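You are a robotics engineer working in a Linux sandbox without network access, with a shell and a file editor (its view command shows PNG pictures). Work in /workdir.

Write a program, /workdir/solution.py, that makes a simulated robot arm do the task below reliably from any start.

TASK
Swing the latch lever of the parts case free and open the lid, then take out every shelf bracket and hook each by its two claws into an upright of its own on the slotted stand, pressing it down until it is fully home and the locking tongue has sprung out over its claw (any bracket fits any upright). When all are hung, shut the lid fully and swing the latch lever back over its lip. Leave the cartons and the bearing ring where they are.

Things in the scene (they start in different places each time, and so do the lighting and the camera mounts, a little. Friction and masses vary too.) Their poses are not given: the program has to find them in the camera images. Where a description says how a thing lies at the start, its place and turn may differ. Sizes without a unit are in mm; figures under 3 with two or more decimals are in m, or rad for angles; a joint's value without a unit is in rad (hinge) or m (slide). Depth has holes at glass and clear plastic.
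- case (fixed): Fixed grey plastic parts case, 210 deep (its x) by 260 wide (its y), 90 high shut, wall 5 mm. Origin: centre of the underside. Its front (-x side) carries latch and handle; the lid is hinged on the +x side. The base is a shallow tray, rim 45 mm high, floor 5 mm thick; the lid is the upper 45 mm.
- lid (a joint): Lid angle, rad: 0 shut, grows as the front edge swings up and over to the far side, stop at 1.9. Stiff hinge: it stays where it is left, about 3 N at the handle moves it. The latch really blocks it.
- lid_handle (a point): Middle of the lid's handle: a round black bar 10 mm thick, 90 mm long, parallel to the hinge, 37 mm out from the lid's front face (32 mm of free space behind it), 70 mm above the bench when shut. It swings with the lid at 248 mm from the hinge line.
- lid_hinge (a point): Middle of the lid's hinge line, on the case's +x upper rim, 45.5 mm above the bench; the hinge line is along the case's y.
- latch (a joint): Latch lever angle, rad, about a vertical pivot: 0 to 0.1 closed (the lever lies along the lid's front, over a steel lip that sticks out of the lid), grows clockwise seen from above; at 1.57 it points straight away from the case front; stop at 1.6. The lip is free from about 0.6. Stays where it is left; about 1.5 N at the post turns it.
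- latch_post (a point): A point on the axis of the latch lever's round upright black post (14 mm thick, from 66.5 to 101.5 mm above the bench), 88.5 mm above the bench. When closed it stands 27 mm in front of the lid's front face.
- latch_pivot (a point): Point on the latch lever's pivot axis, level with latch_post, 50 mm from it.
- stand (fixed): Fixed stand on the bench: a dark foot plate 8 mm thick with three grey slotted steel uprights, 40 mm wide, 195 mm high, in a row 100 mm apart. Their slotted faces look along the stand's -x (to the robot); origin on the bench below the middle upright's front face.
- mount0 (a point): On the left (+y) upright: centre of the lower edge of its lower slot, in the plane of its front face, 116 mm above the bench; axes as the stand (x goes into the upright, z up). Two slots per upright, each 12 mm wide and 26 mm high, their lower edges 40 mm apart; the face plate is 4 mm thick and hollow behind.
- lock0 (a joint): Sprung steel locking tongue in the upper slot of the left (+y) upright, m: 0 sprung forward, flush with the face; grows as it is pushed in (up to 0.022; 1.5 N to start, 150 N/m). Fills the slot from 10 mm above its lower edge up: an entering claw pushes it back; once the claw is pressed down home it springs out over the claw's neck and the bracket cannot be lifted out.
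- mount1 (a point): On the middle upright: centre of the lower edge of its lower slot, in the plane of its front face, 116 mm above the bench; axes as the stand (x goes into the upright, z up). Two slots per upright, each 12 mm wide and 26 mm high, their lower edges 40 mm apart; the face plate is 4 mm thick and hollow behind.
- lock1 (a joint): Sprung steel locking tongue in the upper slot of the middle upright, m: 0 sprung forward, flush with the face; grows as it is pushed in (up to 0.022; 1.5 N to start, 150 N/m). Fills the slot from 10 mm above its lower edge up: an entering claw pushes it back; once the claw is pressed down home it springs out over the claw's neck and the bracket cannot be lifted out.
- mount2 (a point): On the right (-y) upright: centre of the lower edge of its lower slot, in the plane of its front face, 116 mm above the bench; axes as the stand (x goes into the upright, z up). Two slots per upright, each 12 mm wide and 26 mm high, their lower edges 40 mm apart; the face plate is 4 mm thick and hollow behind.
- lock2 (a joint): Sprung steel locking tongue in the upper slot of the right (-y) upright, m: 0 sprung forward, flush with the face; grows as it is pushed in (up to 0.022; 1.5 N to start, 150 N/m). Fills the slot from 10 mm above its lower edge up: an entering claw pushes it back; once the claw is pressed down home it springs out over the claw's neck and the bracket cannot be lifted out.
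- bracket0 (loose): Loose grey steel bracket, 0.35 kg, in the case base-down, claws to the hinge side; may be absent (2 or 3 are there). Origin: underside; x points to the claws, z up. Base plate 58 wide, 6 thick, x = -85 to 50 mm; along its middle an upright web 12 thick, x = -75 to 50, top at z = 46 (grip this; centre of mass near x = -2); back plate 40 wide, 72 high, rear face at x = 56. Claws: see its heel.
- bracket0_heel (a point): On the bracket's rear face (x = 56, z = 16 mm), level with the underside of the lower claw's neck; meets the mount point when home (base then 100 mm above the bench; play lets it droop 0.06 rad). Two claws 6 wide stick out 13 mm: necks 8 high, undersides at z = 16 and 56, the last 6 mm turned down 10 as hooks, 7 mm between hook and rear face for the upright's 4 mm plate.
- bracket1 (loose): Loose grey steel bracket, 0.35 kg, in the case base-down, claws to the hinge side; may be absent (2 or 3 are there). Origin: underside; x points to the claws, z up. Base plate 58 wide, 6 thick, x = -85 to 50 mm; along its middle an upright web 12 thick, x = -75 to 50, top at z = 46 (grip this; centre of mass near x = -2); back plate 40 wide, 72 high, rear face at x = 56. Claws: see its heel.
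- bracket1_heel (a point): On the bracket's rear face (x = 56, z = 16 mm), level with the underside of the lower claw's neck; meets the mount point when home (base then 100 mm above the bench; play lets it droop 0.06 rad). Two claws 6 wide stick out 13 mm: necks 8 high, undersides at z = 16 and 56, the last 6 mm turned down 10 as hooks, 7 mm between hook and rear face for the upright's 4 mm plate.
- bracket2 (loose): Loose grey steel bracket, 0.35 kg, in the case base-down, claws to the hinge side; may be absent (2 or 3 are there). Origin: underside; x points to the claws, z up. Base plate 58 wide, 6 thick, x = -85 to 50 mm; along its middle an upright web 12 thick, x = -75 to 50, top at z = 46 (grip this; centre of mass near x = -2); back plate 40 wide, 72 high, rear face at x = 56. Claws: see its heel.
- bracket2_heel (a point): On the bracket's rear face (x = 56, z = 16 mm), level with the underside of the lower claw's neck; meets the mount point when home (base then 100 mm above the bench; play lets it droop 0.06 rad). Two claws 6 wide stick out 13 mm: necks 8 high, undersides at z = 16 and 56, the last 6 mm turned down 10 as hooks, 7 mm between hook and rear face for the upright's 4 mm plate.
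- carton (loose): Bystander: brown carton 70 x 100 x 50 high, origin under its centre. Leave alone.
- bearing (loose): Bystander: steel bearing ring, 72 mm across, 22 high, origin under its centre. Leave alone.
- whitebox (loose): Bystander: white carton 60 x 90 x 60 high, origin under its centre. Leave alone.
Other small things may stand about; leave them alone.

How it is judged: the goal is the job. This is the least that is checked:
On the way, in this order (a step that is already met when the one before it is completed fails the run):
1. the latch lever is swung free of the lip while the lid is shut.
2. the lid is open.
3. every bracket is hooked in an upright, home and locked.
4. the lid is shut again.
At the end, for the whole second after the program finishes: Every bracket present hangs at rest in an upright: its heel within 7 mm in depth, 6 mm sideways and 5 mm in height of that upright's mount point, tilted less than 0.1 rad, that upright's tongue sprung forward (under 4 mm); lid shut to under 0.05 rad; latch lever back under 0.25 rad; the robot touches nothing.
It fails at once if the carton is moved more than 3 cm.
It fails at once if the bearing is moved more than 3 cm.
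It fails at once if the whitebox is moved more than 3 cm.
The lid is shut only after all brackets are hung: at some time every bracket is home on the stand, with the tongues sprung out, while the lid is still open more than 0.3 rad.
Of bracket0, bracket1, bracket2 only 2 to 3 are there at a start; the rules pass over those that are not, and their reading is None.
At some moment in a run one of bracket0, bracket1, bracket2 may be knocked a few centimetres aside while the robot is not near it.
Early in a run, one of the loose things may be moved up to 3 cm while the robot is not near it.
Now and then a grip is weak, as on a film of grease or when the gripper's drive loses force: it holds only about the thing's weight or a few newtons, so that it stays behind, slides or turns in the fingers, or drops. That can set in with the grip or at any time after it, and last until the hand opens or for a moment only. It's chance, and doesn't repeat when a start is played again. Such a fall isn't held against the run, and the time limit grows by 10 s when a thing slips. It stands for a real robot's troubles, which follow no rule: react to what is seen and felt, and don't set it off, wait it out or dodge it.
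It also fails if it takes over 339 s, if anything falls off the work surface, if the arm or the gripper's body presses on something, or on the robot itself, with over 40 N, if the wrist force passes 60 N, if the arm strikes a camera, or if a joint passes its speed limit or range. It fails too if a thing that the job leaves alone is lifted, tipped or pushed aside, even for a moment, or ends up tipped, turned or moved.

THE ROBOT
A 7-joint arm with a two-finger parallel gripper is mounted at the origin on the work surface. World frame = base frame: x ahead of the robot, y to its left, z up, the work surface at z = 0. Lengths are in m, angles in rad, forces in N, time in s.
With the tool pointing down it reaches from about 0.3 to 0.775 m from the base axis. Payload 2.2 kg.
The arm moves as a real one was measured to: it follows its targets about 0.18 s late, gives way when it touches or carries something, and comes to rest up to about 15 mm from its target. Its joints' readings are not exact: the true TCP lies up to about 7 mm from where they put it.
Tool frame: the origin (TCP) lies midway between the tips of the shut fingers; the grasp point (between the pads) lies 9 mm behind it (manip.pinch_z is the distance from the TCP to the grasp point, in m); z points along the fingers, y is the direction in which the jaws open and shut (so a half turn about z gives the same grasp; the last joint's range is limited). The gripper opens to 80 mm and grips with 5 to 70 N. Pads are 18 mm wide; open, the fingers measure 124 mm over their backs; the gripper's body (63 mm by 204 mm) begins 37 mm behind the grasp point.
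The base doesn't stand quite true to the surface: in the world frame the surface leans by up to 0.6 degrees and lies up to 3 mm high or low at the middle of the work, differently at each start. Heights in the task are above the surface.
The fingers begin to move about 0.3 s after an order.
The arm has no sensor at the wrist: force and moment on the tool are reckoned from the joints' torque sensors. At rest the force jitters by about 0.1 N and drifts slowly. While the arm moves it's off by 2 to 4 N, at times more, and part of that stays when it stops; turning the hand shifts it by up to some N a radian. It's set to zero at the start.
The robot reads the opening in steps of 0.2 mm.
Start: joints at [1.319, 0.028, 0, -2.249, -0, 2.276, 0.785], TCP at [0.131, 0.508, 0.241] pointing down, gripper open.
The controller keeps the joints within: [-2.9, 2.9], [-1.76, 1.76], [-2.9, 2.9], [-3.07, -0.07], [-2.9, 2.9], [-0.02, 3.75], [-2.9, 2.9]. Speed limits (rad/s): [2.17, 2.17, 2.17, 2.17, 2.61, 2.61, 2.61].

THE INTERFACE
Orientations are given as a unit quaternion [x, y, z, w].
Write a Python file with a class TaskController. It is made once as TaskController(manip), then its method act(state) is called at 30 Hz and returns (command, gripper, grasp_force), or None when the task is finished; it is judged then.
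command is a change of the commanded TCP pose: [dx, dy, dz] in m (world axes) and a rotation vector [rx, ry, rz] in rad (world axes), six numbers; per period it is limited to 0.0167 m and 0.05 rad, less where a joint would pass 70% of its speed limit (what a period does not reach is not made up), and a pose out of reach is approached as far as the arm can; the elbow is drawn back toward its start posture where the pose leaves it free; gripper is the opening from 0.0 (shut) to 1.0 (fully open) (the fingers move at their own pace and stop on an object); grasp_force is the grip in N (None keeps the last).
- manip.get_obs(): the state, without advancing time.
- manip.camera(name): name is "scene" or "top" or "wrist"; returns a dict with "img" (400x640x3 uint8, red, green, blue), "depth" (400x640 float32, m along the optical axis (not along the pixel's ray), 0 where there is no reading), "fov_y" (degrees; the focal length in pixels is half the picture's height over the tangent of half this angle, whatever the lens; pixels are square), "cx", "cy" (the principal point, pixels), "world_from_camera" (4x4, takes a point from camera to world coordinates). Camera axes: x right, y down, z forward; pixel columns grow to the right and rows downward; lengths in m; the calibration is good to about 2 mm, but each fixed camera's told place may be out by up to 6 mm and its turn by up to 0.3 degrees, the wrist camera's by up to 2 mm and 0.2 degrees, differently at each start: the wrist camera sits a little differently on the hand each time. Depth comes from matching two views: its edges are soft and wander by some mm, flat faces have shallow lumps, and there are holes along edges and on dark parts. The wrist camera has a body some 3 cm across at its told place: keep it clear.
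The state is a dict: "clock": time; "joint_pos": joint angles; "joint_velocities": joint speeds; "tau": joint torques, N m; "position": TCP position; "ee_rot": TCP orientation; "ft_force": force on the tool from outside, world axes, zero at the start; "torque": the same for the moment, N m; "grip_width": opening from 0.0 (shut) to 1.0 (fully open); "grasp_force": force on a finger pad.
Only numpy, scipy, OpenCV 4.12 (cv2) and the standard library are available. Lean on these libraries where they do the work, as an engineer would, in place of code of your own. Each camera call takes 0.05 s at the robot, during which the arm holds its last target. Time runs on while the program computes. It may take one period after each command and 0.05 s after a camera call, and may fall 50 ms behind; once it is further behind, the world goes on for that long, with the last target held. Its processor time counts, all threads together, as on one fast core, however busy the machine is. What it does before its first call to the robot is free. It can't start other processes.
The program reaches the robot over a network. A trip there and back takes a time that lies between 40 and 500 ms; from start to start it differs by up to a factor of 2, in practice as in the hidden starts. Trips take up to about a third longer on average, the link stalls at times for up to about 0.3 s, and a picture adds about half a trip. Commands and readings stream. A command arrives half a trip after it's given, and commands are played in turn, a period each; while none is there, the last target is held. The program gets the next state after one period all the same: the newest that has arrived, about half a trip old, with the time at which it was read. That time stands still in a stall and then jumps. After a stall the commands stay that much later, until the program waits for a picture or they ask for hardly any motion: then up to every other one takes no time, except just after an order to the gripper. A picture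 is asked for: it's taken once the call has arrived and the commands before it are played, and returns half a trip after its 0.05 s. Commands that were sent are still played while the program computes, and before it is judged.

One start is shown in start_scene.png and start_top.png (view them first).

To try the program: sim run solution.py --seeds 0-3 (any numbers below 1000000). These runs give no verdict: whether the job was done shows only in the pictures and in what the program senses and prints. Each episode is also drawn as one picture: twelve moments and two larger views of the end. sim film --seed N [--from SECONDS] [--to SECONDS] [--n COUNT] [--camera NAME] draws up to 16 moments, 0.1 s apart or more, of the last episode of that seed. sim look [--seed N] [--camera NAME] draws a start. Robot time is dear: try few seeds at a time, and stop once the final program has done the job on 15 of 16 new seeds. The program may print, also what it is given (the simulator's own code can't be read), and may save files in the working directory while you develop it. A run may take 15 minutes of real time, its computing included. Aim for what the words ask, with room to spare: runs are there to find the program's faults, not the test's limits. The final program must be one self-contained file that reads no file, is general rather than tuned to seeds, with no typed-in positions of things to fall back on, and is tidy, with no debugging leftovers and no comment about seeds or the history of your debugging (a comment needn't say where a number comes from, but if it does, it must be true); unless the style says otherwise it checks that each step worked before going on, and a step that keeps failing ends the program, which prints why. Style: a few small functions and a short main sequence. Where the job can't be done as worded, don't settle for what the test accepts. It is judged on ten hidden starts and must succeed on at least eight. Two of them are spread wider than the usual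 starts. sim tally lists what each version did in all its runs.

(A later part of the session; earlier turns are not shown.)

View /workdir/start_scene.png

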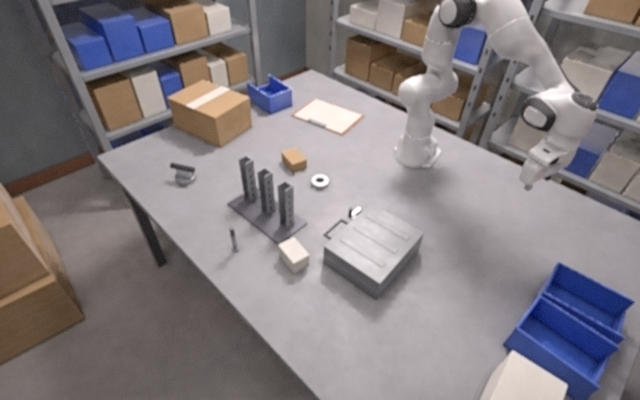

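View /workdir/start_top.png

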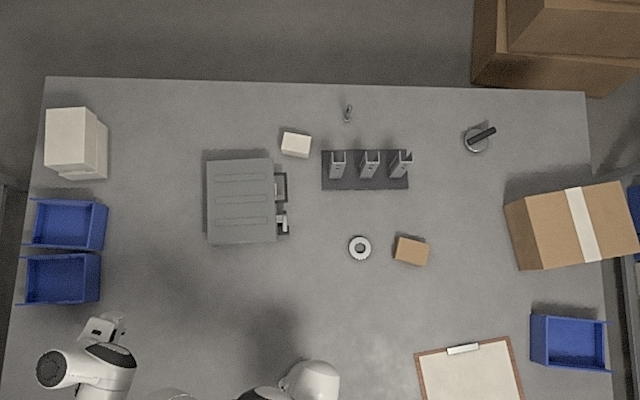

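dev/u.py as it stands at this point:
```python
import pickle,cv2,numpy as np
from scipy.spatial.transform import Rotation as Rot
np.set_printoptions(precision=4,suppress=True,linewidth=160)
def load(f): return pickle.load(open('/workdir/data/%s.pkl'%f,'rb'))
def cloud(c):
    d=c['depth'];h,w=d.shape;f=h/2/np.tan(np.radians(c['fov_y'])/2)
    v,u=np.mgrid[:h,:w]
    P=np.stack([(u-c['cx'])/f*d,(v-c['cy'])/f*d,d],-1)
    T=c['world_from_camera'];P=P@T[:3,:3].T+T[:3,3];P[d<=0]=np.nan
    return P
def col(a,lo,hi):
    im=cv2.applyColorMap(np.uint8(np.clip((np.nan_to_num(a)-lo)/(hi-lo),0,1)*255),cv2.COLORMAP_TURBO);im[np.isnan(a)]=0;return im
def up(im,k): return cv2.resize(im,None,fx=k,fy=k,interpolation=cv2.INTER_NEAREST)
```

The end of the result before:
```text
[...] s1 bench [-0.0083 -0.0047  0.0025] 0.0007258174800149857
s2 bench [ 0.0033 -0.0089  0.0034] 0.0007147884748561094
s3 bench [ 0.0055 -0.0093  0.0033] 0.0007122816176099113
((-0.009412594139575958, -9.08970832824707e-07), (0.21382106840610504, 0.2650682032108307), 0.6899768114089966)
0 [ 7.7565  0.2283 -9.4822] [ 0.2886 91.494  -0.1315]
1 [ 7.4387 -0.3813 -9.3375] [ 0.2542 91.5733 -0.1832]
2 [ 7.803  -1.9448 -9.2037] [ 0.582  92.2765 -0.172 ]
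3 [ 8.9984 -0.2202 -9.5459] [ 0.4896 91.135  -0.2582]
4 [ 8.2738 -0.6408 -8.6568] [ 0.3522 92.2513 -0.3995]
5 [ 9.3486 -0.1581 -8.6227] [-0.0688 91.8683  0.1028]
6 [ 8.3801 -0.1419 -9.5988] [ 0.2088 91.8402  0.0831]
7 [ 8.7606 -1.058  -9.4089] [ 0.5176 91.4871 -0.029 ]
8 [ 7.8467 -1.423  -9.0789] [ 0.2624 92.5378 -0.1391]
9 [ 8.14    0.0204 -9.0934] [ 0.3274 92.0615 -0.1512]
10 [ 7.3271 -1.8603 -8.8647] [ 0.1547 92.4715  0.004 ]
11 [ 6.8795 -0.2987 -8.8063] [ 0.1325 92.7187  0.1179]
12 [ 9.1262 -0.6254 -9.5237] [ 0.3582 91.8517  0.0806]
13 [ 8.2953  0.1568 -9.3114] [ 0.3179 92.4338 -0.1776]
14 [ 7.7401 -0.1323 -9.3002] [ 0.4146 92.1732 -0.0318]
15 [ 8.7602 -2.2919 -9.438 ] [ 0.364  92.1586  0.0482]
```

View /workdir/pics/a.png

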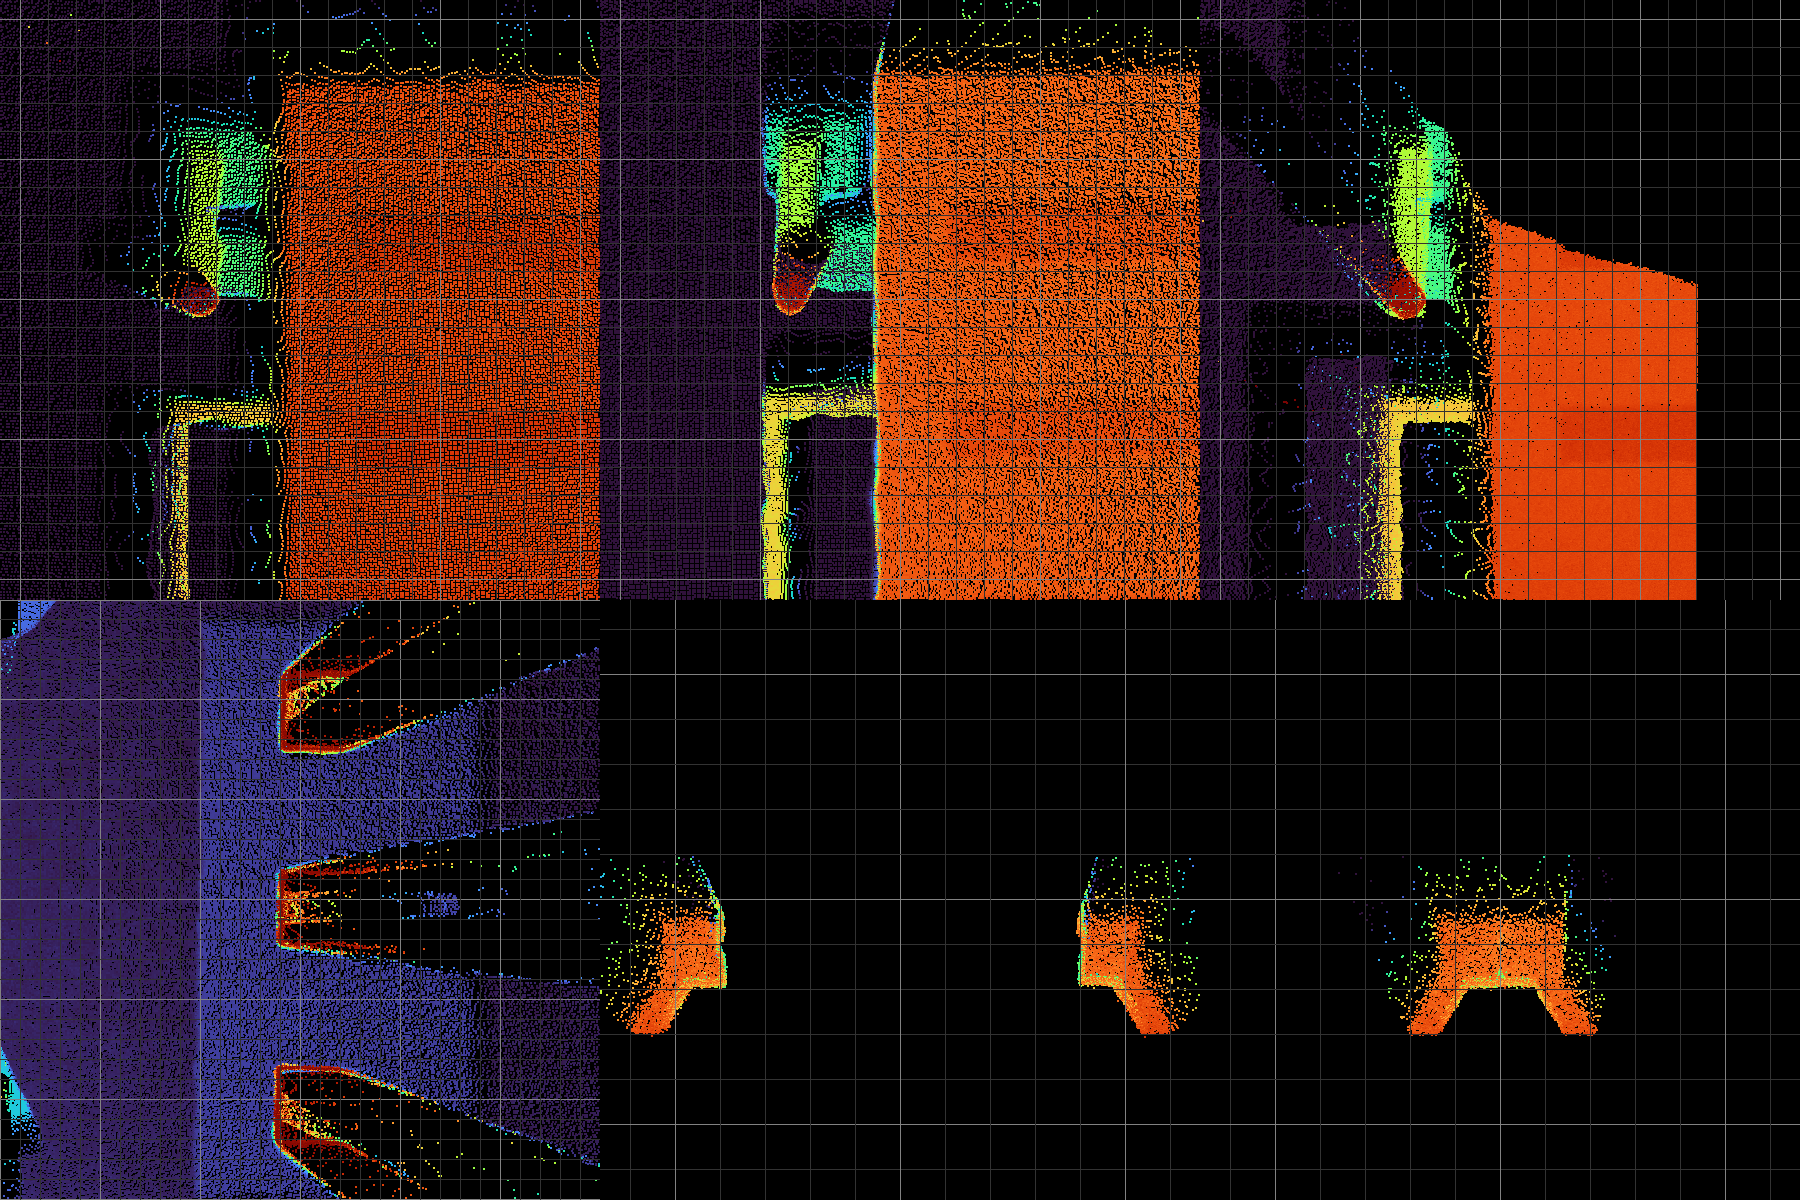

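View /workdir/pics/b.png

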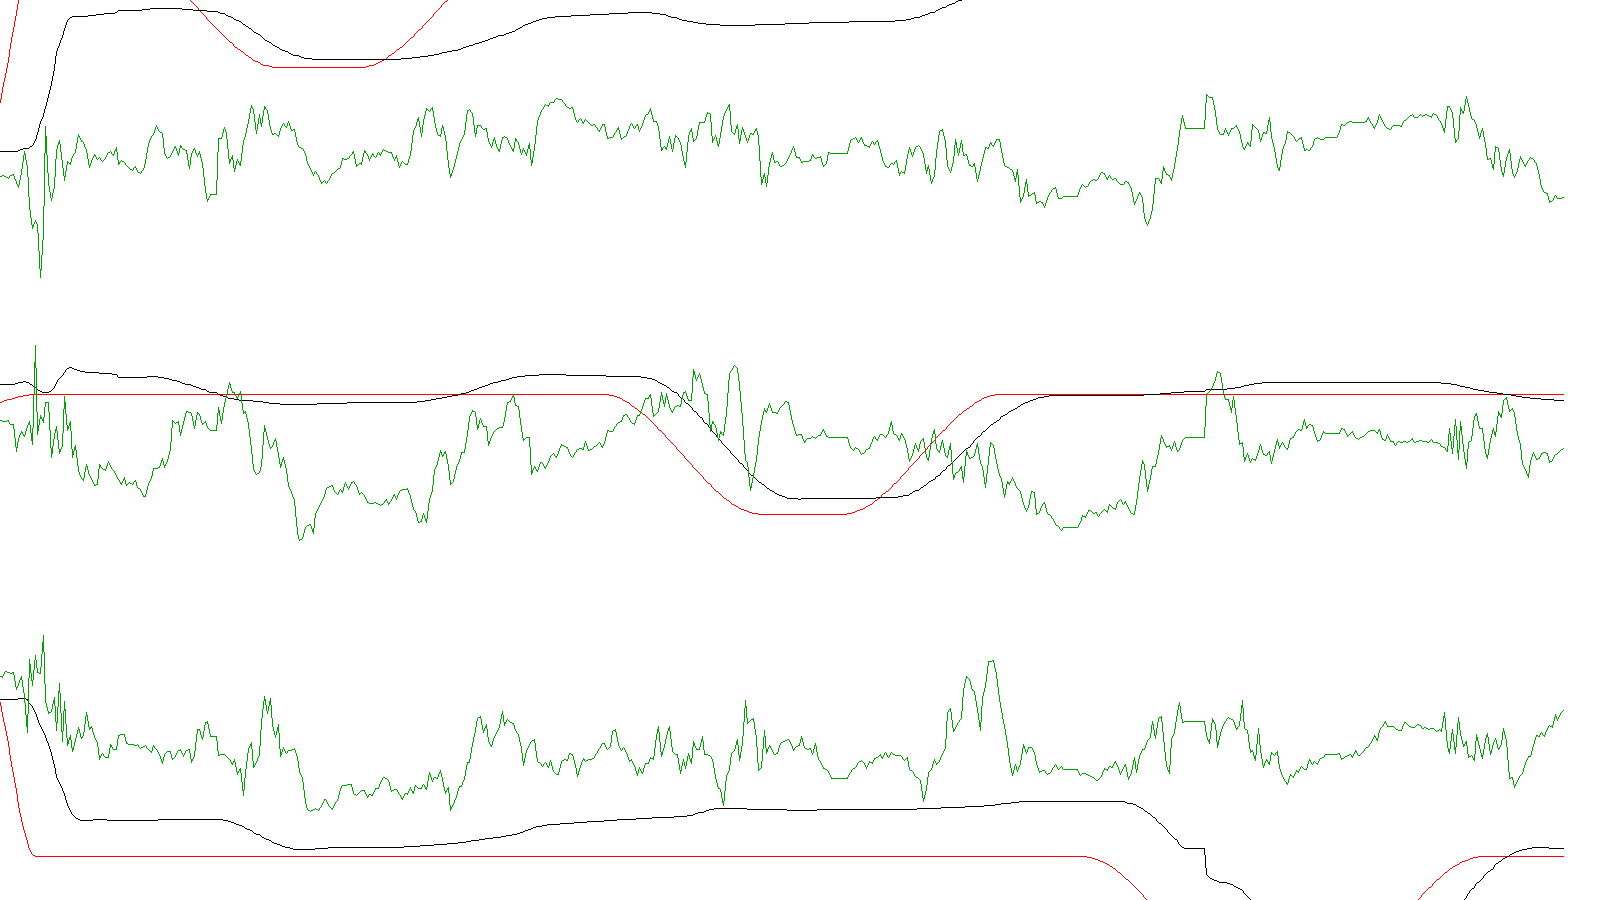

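```bash
cd /workdir/dev; cat > p1.py <<'E'
"""Open the parts case, hang its shelf brackets on the stand, shut and latch the case.

Poses are 4x4 matrices, in m and rad. Things are found by fitting box models to depth pictures.
Whatever moves the robot is a generator that yields one command per control period.
"""
from collections import deque
from itertools import permutations

import cv2
import numpy as np
from scipy import ndimage
from scipy.spatial.transform import Rotation

norm = np.linalg.norm


class Failed(Exception):
    """A step did not have the effect it should have."""


# ---------------------------------------------------------------- geometry

def pose(x=0., y=0., z=0., yaw=0., pitch=0., roll=0.):
    T = np.eye(4)
    T[:3, :3] = Rotation.from_euler("ZYX", [yaw, pitch, roll]).as_matrix()
    T[:3, 3] = x, y, z
    return T


def hand(x, y, z, lean=0.):
    """Grasp point at x, y, z, jaws along y, camera on the +x side, wrist leaning towards -x."""
    return pose(x, y, z, pitch=-lean, roll=np.pi)


def to_world(T, points):
    return np.asarray(points) @ T[:3, :3].T + T[:3, 3]


def to_local(T, points):
    return (points - T[:3, 3]) @ T[:3, :3]


def change(A, B):
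    """Shift and rotation vector that lead from pose A to pose B."""
    return np.r_[B[:3, 3] - A[:3, 3], Rotation.from_matrix(B[:3, :3] @ A[:3, :3].T).as_rotvec()]


def changed(T, by):
    T = T.copy()
    T[:3, 3] += by[:3]
    T[:3, :3] = Rotation.from_rotvec(by[3:]).as_matrix() @ T[:3, :3]
    return T


def yaw_of(T):
    return np.arctan2(T[1, 0], T[0, 0])


class Model:
    """The faces of some boxes, each box given as (x0, x1, y0, y1, z0, z1) in mm."""

    def __init__(self, *boxes):
        self.boxes = np.reshape(boxes, (-1, 3, 2)) / 1000
        self.faces = np.repeat(self.boxes, 6, axis=0)
        self.normals = np.zeros((len(self.faces), 3))
        for i, face in enumerate(self.faces):
            axis, side = divmod(i % 6, 2)
            face[axis] = face[axis, side]
            self.normals[i, axis] = 2 * side - 1

    def distance(self, T, points):
        """Distance of each point from the model at pose T, zero inside."""
        p = to_local(T, points)
        return np.min([norm(p - np.clip(p, *box.T), axis=1) for box in self.boxes], axis=0)


SHUT_CASE = Model((-105, 105, -130, 130, 0, 90), (-147, -137, -84, 14, 65, 75),
                  (-142, -105, 6, 14, 66, 74), (-142, -105, -84, -76, 66, 74))
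TRAY = Model((-100, 100, -125, 125, 0, 5), (-105, -100, -130, 130, 0, 45), (100, 105, -130, 130, 0, 45),
             (-105, 105, -130, -125, 0, 45), (-105, 105, 125, 130, 0, 45))
STAND = Model((-40, 90, -140, 140, 0, 8), *[(0, 34, y - 20, y + 20, 8, 195) for y in (-100, 0, 100)])
BRACKET = Model((-85, 50, -29, 29, 0, 6), (-75, 50, -6, 6, 6, 46), (50, 56, -20, 20, 0, 72),
                (56, 69, -3, 3, 50, 64), (56, 69, -3, 3, 10, 24))
HINGE = np.array([.105, 0, .0455])      # these four in the frame of the shut case
PIVOT = np.array([-.132, .1, .0885])
HANDLE_LEG = (-.121, .01, .071)
HANDLE_BAR = (-.142, -.03, .07)


def lid_frame(case, angle):
    return case @ pose(*HINGE, pitch=angle) @ pose(*-HINGE)


# ---------------------------------------------------------------- seeing

class View:
    """One depth picture as world points with normals, without the smear along edges."""

    def __init__(self, shot):
        self.camera = shot["world_from_camera"]
        self.depth = np.where(shot["depth"] > 0, shot["depth"], np.nan)
        self.focal = len(self.depth) / 2 / np.tan(np.radians(shot["fov_y"]) / 2)
        self.centre = np.array([shot["cx"], shot["cy"]])
        v, u = np.indices(self.depth.shape)[:, ::2, ::2]
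        rays = np.dstack([(np.dstack([u, v]) - self.centre) / self.focal, np.ones(u.shape)])
        self.grid = to_world(self.camera, rays * self.depth[::2, ::2, None])
        normals = np.cross(*np.gradient(self.grid, axis=(0, 1)))
        normals /= norm(normals, axis=2, keepdims=True) + 1e-12
        sight = self.camera[:3, 3] - self.grid
        good = (normals * sight).sum(2) > .17 * norm(sight, axis=2)
        self.points, self.normals = self.grid[good], normals[good]

    def fit(self, model, T, reach=.012, turn=True, count=2000):
        """Refine pose T by robust ICP on the faces that look at the camera."""
        near = np.flatnonzero(model.distance(T, self.points) < 1.5 * reach)
        near = near[::len(near) // count + 1]
        points, normals = self.points[near], self.normals[near]
        for gate in np.r_[np.geomspace(reach, .003, 12), [.003] * 4]:
            facing = ((to_local(T, self.camera[:3, 3]) - model.faces.mean(2)) * model.normals).sum(1) > 0
            p = to_local(T, points)
            gaps = p[:, None] - np.clip(p[:, None], model.faces[facing, :, 0], model.faces[facing, :, 1])
            costs = norm(gaps, axis=2) + (normals @ T[:3, :3] @ model.normals[facing].T < .6)
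            gap, size = gaps[np.arange(len(p)), costs.argmin(1)], costs.min(1) + 1e-9
            J = np.c_[gap, np.cross(p, gap) * turn] / size[:, None]
            weighted = J.T * np.maximum(1 - (size / gate) ** 2, 0) ** 2
            step = np.linalg.solve(weighted @ J + np.diag([1, 1, 1, .003, .003, .003]), weighted @ size)
            T = T @ changed(np.eye(4), step)
        return T


def bench_heights(view):
    """Height of every pixel above the plane of the bench."""
    p = view.points[(abs(view.points[:, 2]) < .03) & (norm(view.points, axis=1) < .85)]
    for gate in (.012, .008, .006):
        A = np.c_[p[:, :2], np.ones(len(p))]
        plane = np.linalg.lstsq(A, p[:, 2], rcond=None)[0]
        p = p[abs(A @ plane - p[:, 2]) < gate]
    return view.grid[..., 2] - view.grid[..., :2] @ plane[:2] - plane[2]


def blobs(view, mask):
    """The points of each connected patch of the mask."""
    labels, count = ndimage.label(mask, np.ones((3, 3)))
    labels[np.isnan(view.grid[..., 2])] = 0
    return [p for p in (view.grid[labels == i + 1] for i in range(count)) if len(p) > 3]


def find_case(top):
    """Rough pose of the shut case: a lid-sized slab, its front where handle and latch stick out."""
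    height = bench_heights(top)
    slabs = ndimage.binary_opening(ndimage.binary_closing(abs(height - .09) < .018), np.ones((5, 5)))
    fittings, found = top.grid[~(height < .03)], []
    for p in blobs(top, slabs):
        centre, size, degrees = cv2.minAreaRect(np.float32(p[:, :2]))
        if norm(np.sort(size) - [.21, .26]) < .04:
            for turn in (0, 180):
                T = pose(*centre, np.median(p[:, 2]) - .09, np.radians(degrees + turn + 90 * (size[0] > size[1])))
                found.append((np.sum(Model((-150, -120, -90, 110, 30, 110)).distance(T, fittings) == 0), T))
    if not found:
        raise Failed("the case is not to be seen")
    return max(found, key=lambda f: f[0])[1]


def find_stand(top):
    """Rough pose of the stand: three tall slim things in a row, facing the robot."""
    tall = [np.median(p[:, :2], axis=0) for p in blobs(top, abs(bench_heights(top) - .165) < .05)
            if np.ptp(p[:, :2], axis=0).max() < .09]
    rows = [(norm(a + c - 2 * b) + abs(norm(a - c) - .2), (a + b + c) / 3, a - c)
            for a, b, c in permutations(tall, 3) if c[0] * a[1] > c[1] * a[0]]
    misfit, centre, along = min(rows, key=lambda r: r[0], default=(1, None, None))
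    if misfit > .09:
        raise Failed("the stand is not to be seen")
    return pose(*centre, yaw=np.arctan2(-along[0], along[1])) @ pose(x=-.005)


def latch_angle(view, case):
    p = to_local(case, view.points) - PIVOT
    p = p[(abs(p[:, 2] - .012) < .006) & (p[:, 0] < .012) & (abs(norm(p[:, :2], axis=1) - .05) < .011)]
    if len(p) < 8:
        raise Failed("the latch post is not to be seen")
    return np.arctan2(*-np.median(p[:, :2], axis=0))


def lid_angle(view, case):
    """The angle that puts most points on the lid's top panel."""
    x, y, z = (to_local(case, view.points) - HINGE).T
    radius = np.hypot(x, z)
    on = (abs(y) < .12) & (z > .037) & (radius > .07) & (radius < .2)
    if on.sum() < 200:
        raise Failed("the lid is not to be seen")
    angles = np.arctan2(z[on], -x[on]) - np.arcsin(.0445 / radius[on])
    votes, edges = np.histogram(angles, np.arange(-.1, 2.1, .04))
    return np.median(angles[abs(angles - edges[votes.argmax()] - .02) < .06])

E
cat > p3.py <<'E'

# ---------------------------------------------------------------- moving

RATE = 30
LAG = 13            # periods from giving a command to reading its effect
ALL, NONE = np.eye(6), np.zeros((6, 6))


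class Arm:
    """Moves the grasp point. A slow integral trim makes up for the arm's friction and sag."""

    def __init__(self, manip):
        self.manip, self.state = manip, manip.get_obs()
        self.to_tcp, self.from_tcp = pose(z=manip.pinch_z), pose(z=-manip.pinch_z)
        self.goals = deque([self.at] * LAG, LAG)
        self.sent, self.trim = self.at @ self.to_tcp, np.zeros(6)
        self.opening, self.squeeze = 1., 20.

    @property
    def at(self):
        T = np.eye(4)
        T[:3, :3], T[:3, 3] = Rotation.from_quat(self.state["ee_rot"]).as_matrix(), self.state["position"]
        return T @ self.from_tcp

    @property
    def width(self):
        return self.state["grip_width"] * .08

    def look(self, camera="wrist"):
        view = View(self.manip.camera(camera))
        self.state = self.manip.get_obs()
        return view

    def step(self, goal, trim):
        """One period's command. The matrix trim picks the directions in which errors are trimmed."""
        pace = change(self.goals[0], goal)
        if norm(pace[:3]) < .02 and norm(pace[3:]) < .08:
            error = np.clip(change(self.at, self.goals[0]), *np.outer([-1, 1], [.01] * 3 + [.05] * 3))
            self.trim += trim @ error * 1.6 / RATE
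        self.goals.append(goal)
        target = changed(goal, self.trim) @ self.to_tcp
        command, self.sent = change(self.sent, target), target
        return command, self.opening, self.squeeze

    def wait(self, seconds, trim=NONE):
        for _ in range(round(seconds * RATE)):
            yield self.step(self.goals[-1], trim)

    def move(self, *path, speed=.2, trim=ALL, limit=25.):
        """Glide through the poses. Returns False if a force over the limit stopped it."""
        path = [self.goals[-1], *path]
        legs = [change(a, b) for a, b in zip(path, path[1:])]
        times = np.cumsum([0] + [max(norm(d[:3]) / speed, norm(d[3:]) / .6, 1e-4) for d in legs])
        force = self.state["ft_force"]
        for u in np.linspace(0, 1, int((times[-1] + .25) * RATE))[1:]:
            along = np.interp(u * u * (3 - 2 * u) * times[-1], times, range(len(path)))
            leg = min(int(along), len(legs) - 1)
            yield self.step(changed(path[leg], (along - leg) * legs[leg]), trim)
            if norm(self.state["ft_force"] - force) > limit:
                for goal in list(self.goals)[::-2]:
                    yield self.step(goal, NONE)
                return False
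        return True

    def go(self, *path, speed=.2, within=.005):
        """Move through free space and settle at the last pose."""
        if not (yield from self.move(*path, speed=speed)):
            raise Failed("the hand ran into something")
        yield from self.wait(.3, ALL)
        force = self.state["ft_force"]
        for _ in range(25):
            error = change(self.at, path[-1])
            if max(norm(error[:3]), .1 * norm(error[3:])) < within or norm(self.state["ft_force"] - force) > 12:
                break
            yield from self.wait(.1, ALL)

    def jaws(self, width, force=20., seconds=.9):
        self.opening, self.squeeze = width / .08, force
        yield from self.wait(seconds)

    def travel(self, goal, height, within=.005):
        """Go up to the height, over, and down to the goal."""
        over = [pose(z=max(height - T[2, 3], 0)) @ T for T in (self.goals[-1], goal)]
        yield from self.go(*over, goal, within=within)

E
cat > p4.py <<'E'

# ---------------------------------------------------------------- the case

CLEAR = .25         # grasp point height at which the empty hand clears all but the open lid


def view_front(arm, case, height=.15):
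    """Look at the front of the shut case from close by: its refined pose and the latch angle."""
    yield from arm.travel(case @ hand(-.13, .04, .16), height)
    view = arm.look()
    case = view.fit(SHUT_CASE, case, reach=.008, turn=False, count=6000)
    return case, latch_angle(view, case)


def swing_latch(arm, case, goal):
    """Lead the post round in short strokes: it rolls along the pads as the lever turns."""
    for _ in range(7):
        case, angle = yield from view_front(arm, case)
        print('latch', angle, case[:3,3], arm.state['clock']) #D
        if abs(goal - angle) < (.2 if goal else .1):
            return case
        arc = np.linspace(angle, angle + np.clip(goal - angle, -.85, .85), 8)
        path = [case @ hand(*PIVOT - [.05 * np.sin(a), .05 * np.cos(a), 0], lean=-.3) for a in arc]
        yield from arm.jaws(.034, seconds=0)
        yield from arm.go(pose(z=.035) @ path[0], within=.003)
        yield from arm.go(path[0], speed=.05, within=.0015)
        yield from arm.jaws(0, 8)
        yield from arm.move(*path, speed=.03, limit=15)
        yield from arm.wait(.6, ALL)
        yield from arm.jaws(.034)
    raise Failed(f"the latch lever stays at {angle:.2f} rad")


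def view_lid(arm, case):
    """Look down on the lid from above the handle's sweep: its angle."""
    yield from arm.travel(case @ hand(-.02, 0, .34, lean=.3), .34, within=.01)
    angle = lid_angle(arm.look(), case)
    print('lid', angle, arm.state['clock']) #D
    return angle


def lift_lid(arm, case, angle):
    """Raise the lid a little by a leg of its handle, which keeps the hand's slim side to the stand."""
    path = [lid_frame(case, a) @ hand(*HANDLE_LEG) for a in np.linspace(angle, .7, 8)]
    yield from arm.jaws(.028, seconds=0)
    yield from arm.go(path[0] @ pose(z=-.07), path[0] @ pose(z=-.04), within=.002)
    yield from arm.go(path[0], speed=.035, within=.002)
    yield from arm.jaws(0, 40)
    yield from arm.move(*path, speed=.07, trim=NONE)
    yield from arm.wait(.3)
    yield from arm.jaws(.028)
    yield from arm.move(arm.goals[-1] @ pose(z=-.05), speed=.1)


def push_lid(arm, case, angle, goal):
    """Push the handle's bar along its arc with the side of the shut fingers."""
    side = np.sign(goal - angle)
    bars = [to_world(lid_frame(np.eye(4), a), HANDLE_BAR) for a in np.linspace(angle - .06 * side, goal, 16)]
    path = [case @ hand(*bar, lean=.35) @ pose(x=-.014 * side, z=.008) for bar in bars]
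    yield from arm.jaws(0, seconds=0)
    yield from arm.travel(pose(z=.04) @ path[0], .34)
    yield from arm.go(path[0], speed=.06)
    yield from arm.move(*path, speed=.08, trim=NONE, limit=18)
    yield from arm.wait(.4)
    yield from arm.move(arm.goals[-1] @ pose(x=-.008 * side), arm.goals[-1] @ pose(x=-.008 * side, z=-.04), speed=.08)


def press_lid(arm, case, angle):
    """Press the lid down with the fingertips until it meets the rim."""
    tips = [to_world(lid_frame(np.eye(4), a), (-.085, 0, .099)) for a in np.linspace(angle + .15, .02, 8)]
    yield from arm.jaws(0, seconds=0)
    yield from arm.go(case @ hand(*tips[0]))
    yield from arm.move(*[case @ hand(*tip) for tip in tips], speed=.06, trim=NONE, limit=15)
    yield from arm.move(pose(z=-.025) @ arm.goals[-1], speed=.015, trim=NONE, limit=10)


def open_lid(arm, case):
    angle = 0
    for _ in range(7):
        if angle < .5:
            yield from lift_lid(arm, case, angle)
        else:
            yield from push_lid(arm, case, angle, 1.91)
        angle = yield from view_lid(arm, case)
        if angle > 1.75:
            return
    raise Failed(f"the lid opens only to {angle:.2f} rad")


def shut_lid(arm, case):
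    for _ in range(7):
        angle = yield from view_lid(arm, case)
        if angle < .02:
            return
        if angle > .75:
            yield from push_lid(arm, case, angle + .03, .5)
        else:
            yield from press_lid(arm, case, angle)
    raise Failed(f"the lid stays open by {angle:.2f} rad")

E
cat > p6.py <<'E'

# ---------------------------------------------------------------- the job

def job(arm):
    top = arm.look("top")
    case, stand = find_case(top), find_stand(top)
    yield from arm.travel(case @ hand(-.1, 0, .3, lean=.3), CLEAR)
    case = arm.look().fit(SHUT_CASE, case, reach=.025, count=6000)
    front = yield from swing_latch(arm, case, 1.45)
    yield from open_lid(arm, front)
    yield from hang_all(arm, case, stand)
    yield from shut_lid(arm, case)
    yield from swing_latch(arm, front, 0)


class TaskController:
    def __init__(self, manip):
        self.arm = Arm(manip)
        self.commands = job(self.arm)

    def act(self, state):
        self.arm.state = state
        try:
            return next(self.commands, None)
        except Failed as why:
            print("Stopped:", why)
            return None
E
echo > p2.py
cat > p5.py <<'E'
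def hang_all(arm, case, stand):
    yield from arm.jaws(.08, seconds=0)
    yield from arm.go(case @ hand(-.04, 0, .22, lean=.3))
    arm.look()
    yield from arm.go(case @ hand(0, 0, .12, lean=.3))
    arm.look()
    yield from arm.travel(stand @ hand(-.13, 0, .27, lean=.3), CLEAR)
    arm.look()
    yield from arm.go(stand @ hand(-.13, -.1, .15, lean=.3),within=.001)
    arm.look()
    yield from arm.go(stand @ hand(-.1, -.1, .15, lean=.3),within=.001)
    arm.look()
E
cat > rec.py <<'E'

import pickle as _pk, time as _t
np.set_printoptions(precision=4,suppress=True,linewidth=160)
class _M:
    def __init__(s,m): s.m=m; s.pinch_z=m.pinch_z; s.pics=[]
    def get_obs(s): return s.m.get_obs()
    def camera(s,n):
        c=s.m.camera(n); s.pics.append((n,c,s.m.get_obs())); return c
_TC=TaskController
NOTES=[]
class TaskController(_TC):
    def __init__(s,m):
        s.M=_M(m); s.log=[]; super().__init__(s.M); s.f='/workdir/data/r%d.pkl'%(_t.time_ns()//1000%10**10); s.n=0; s.k=0; s.j=0; print('REC',s.f)
    def flush(s):
        with open(s.f,'ab') as f: _pk.dump((s.M.pics[s.n:],s.log[s.k:],NOTES[s.j:]),f)
        s.n=len(s.M.pics); s.k=len(s.log); s.j=len(NOTES)
    def act(s,st):
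        r=None
        try:
            r=super().act(st)
            g=s.commands; names=[]
            while g is not None and getattr(g,'gi_frame',None): names.append('%s:%d'%(g.gi_code.co_name,g.gi_frame.f_lineno)); g=g.gi_yieldfrom
            s.log.append((st,s.arm.goals[-1],s.arm.at,s.arm.trim.copy(),names))
            if r is not None and 'FAULT' in globals(): r=FAULT(s,st,names,r)
        finally:
            if r is None or len(s.log)-s.k>15: s.flush()
        return r
E
cat > go.sh <<'E'
#!/bin/bash
# usage: go.sh seeds [fault file]
cd /workdir/dev; cat p1.py p2.py p3.py p4.py p5.py p6.py > lib.py; grep -v '#D$' lib.py > ../solution.py; cat lib.py rec.py $2 > try.py
[ -z "$1" ] && exit
cd ..; sim run dev/try.py --seeds $1 > dev/out.txt
awk '/^seed [0-9]+:/{s=$2; sub(":","",s)} /REC/{system("mv " $2 " /workdir/data/run" s ".pkl")}' dev/out.txt; grep -v REC dev/out.txt
E
cat >> u.py <<'E'
def run(n):
    out=[],[],[]
    with open('/workdir/data/run%s.pkl'%n,'rb') as f:
        try:
            while 1:
                for o,x in zip(out,pickle.load(f)): o+=x
        except EOFError: return out
def sheet(pics,idx,name='a',w=4,k=.7,depth=False):
    ims=[]
    for i in idx:
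        n,c,st=pics[i];im=c['img'][...,::-1].copy();cv2.putText(im,'%d t=%.1f'%(i,st['clock']),(5,25),0,.8,(0,255,255),2);ims.append(im)
        if depth: ims.append(col(cloud(c)[...,2],-.01,.21))
    while len(ims)%w: ims.append(0*ims[0])
    cv2.imwrite('/workdir/pics/%s.png'%name,cv2.resize(np.vstack([np.hstack(ims[i:i+w]) for i in range(0,len(ims),w)]),None,fx=k,fy=k,interpolation=cv2.INTER_AREA))
def phases(log,t0=0,t1=999):
    import itertools
    key=lambda l:' '.join(n for n in l[4][1:] if n.split(':')[0] not in('go','move','wait','travel','jaws'))
    for k,g in itertools.groupby(log,key):
        g=list(g);a,b=g[0],g[-1]
        if not t0<=a[0]['clock']<=t1: continue
        F=np.array([l[0]['ft_force'] for l in g])
        print('%6.1f %4.1f %-40s err %s rot %.3f trim %s F %s dFmax %.1f w %.1f'%(a[0]['clock'],b[0]['clock']-a[0]['clock'],k,np.round((b[2]-b[1])[:3,3]*1e3,1),Rot.from_matrix(b[2][:3,:3]@b[1][:3,:3].T).magnitude(),np.round(b[3][:3]*1e3),np.round(F[-1],1),np.linalg.norm(F-F[0],axis=1).max(),b[0]['grip_width']*80))
E
chmod +x go.sh; ./go.sh; python3 -c "
from u import *
from lib import *
for i in range(16):
  for k in ('top','top2'):
    v=View(load('start%d'%i)[k]);c,s=find_case(v),find_stand(v);print(i,c[:3,3],round(yaw_of(c),3),s[:3,3],round(yaw_of(s),3))
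pics,_=load('probe');v=View(load('start0')['top']);c,s=find_case(v),find_stand(v)
import time
for n in ('c0','c1','c2'):
    t=time.time();v=View(pics[n][0]);c=v.fit(SHUT_CASE,c,reach=.025 if n=='c0' else .008,turn=n=='c0',count=6000);print(c[:3,3],yaw_of(c),c[:3,2],latch_angle(v,c),lid_angle(v,c),time.time()-t)
    p=to_local(c,v.points);h=p[(p[:,2]>.069)&(p[:,2]<.078)&(p[:,1]<.03)];l=h[abs(h[:,0]+.122)<.008];print(' legs',l[l[:,1]>-.03].mean(0),l[l[:,1]<-.03].mean(0),'bar',h[(abs(h[:,1]+.035)<.03)&(h[:,0]<-.12)].mean(0),'post',np.median(p[(abs(p[:,2]-.101)<.004)],0))
for n in ('s0','s1','s2','s3'):
    s=View(pics[n][0]).fit(STAND,s,reach=.025);print(s[:3,3],yaw_of(s),s[:3,2])
"
```

```text
0 [0.5236 0.2764 0.0058] 1.354 [ 0.612  -0.2248  0.    ] 0.064
0 [0.5224 0.2776 0.0063] 1.39 [ 0.609  -0.2176  0.    ] 0.062
1 [0.5531 0.2872 0.0007] 1.445 [ 0.5272 -0.1626  0.    ] -0.158
1 [0.5527 0.2861 0.0008] 1.44 [ 0.5264 -0.158   0.    ] -0.144
2 [ 0.5522  0.2233 -0.0025] 1.484 [ 0.6499 -0.1622  0.    ] -0.068
2 [ 0.5507  0.2216 -0.0025] 1.501 [ 0.6474 -0.1635  0.    ] -0.045
3 [0.5832 0.1786 0.0006] 1.574 [ 0.5538 -0.2105  0.    ] -0.136
3 [0.5832 0.179  0.0005] 1.601 [ 0.5538 -0.2049  0.    ] -0.123
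4 [ 0.571   0.2127 -0.0051] 1.248 [ 0.5625 -0.1152  0.    ] -0.156
4 [ 0.571   0.2137 -0.0048] 1.253 [ 0.5599 -0.1103  0.    ] -0.156
5 [0.5288 0.3299 0.0029] 1.604 [ 0.6063 -0.288   0.    ] -0.192
5 [0.5274 0.3322 0.003 ] 1.581 [ 0.6056 -0.2837  0.    ] -0.214
6 [0.4894 0.3028 0.0068] 1.646 [ 0.5383 -0.1715  0.    ] -0.091
6 [0.4901 0.303  0.0073] 1.639 [ 0.5306 -0.1687  0.    ] -0.071
7 [0.5014 0.356  0.0018] 1.611 [ 0.5179 -0.1857  0.    ] 0.115
7 [0.5042 0.3534 0.0024] 1.632 [ 0.5198 -0.1894  0.    ] 0.121
8 [0.4982 0.2568 0.0008] 1.652 [ 0.6589 -0.1756  0.    ] -0.062
8 [0.4975 0.2572 0.0007] 1.642 [ 0.6592 -0.1775  0.    ] -0.067
9 [ 0.552   0.2673 -0.0009] 1.776 [ 0.5455 -0.0868  0.    ] 0.128
9 [ 0.5515  0.2685 -0.0012] 1.781 [ 0.5508 -0.0983  0.    ] 0.165
10 [0.5705 0.2159 0.0096] 1.412 [ 0.597  -0.2093  0.    ] 0.124
10 [0.5684 0.2156 0.0102] 1.443 [ 0.5983 -0.2085  0.    ] 0.098
11 [ 0.5536  0.2026 -0.0052] 1.231 [ 0.5029 -0.2752  0.    ] -0.139
11 [ 0.5551  0.2018 -0.0054] 1.25 [ 0.5034 -0.265   0.    ] -0.123
12 [0.5337 0.3154 0.0033] 1.555 [ 0.6062 -0.2807  0.    ] -0.128
12 [0.5311 0.3167 0.0022] 1.558 [ 0.6071 -0.2784  0.    ] -0.159
13 [0.5777 0.1754 0.0032] 1.344 [ 0.6684 -0.1337  0.    ] -0.195
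13 [0.5774 0.1787 0.0027] 1.334 [ 0.6713 -0.1319  0.    ] -0.205
14 [0.4827 0.339  0.0019] 1.768 [ 0.5221 -0.1058  0.    ] 0.074
14 [0.4799 0.3378 0.0021] 1.778 [ 0.5237 -0.1061  0.    ] 0.1
15 [0.5548 0.2412 0.0089] 1.473 [ 0.5311 -0.2031  0.    ] -0.06
15 [0.5558 0.2408 0.0091] 1.502 [ 0.5291 -0.2062  0.    ] -0.066
[0.5212 0.265  0.0076] 1.3902406150690054 [-0.0128  0.0059  0.9999] -0.03731887702495397 0.0011630819360607114 0.06576395034790039
 legs [-0.1225  0.0112  0.0737] [-0.1225 -0.0776  0.0736] bar [-0.1387 -0.034   0.0738] post [-0.1302  0.0509  0.1005]
[0.5162 0.2663 0.0038] 1.3902406150690054 [-0.0128  0.0059  0.9999] 0.06633886717746763 0.00043543572656074003 0.07947945594787598
 legs [-0.1226  0.0086  0.0747] [-0.1222 -0.0797  0.0744] bar [-0.1422 -0.0346  0.0746] post [-0.1355  0.0481  0.1016]
[0.5189 0.2693 0.0068] 1.3902406150690054 [-0.0128  0.0059  0.9999] 0.009914392734104344 0.0006426228357318264 0.06994867324829102
 legs [-0.1223  0.0086  0.0741] [-0.1223 -0.0789  0.0744] bar [-0.1387 -0.0352  0.0737] post [-0.1327  0.0485  0.1004]
[ 0.5996 -0.2279  0.0034] 0.03630841371312601 [0.0026 0.0064 1.    ]
[ 0.5988 -0.2264  0.0026] 0.038714295327810656 [0.0073 0.005  1.    ]
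[ 0.6024 -0.2275  0.0054] 0.03741194554997285 [-0.0014  0.0091  1.    ]
[ 0.6032 -0.2273  0.0057] 0.037533514033123994 [-0.0034  0.0094  0.9999]
```

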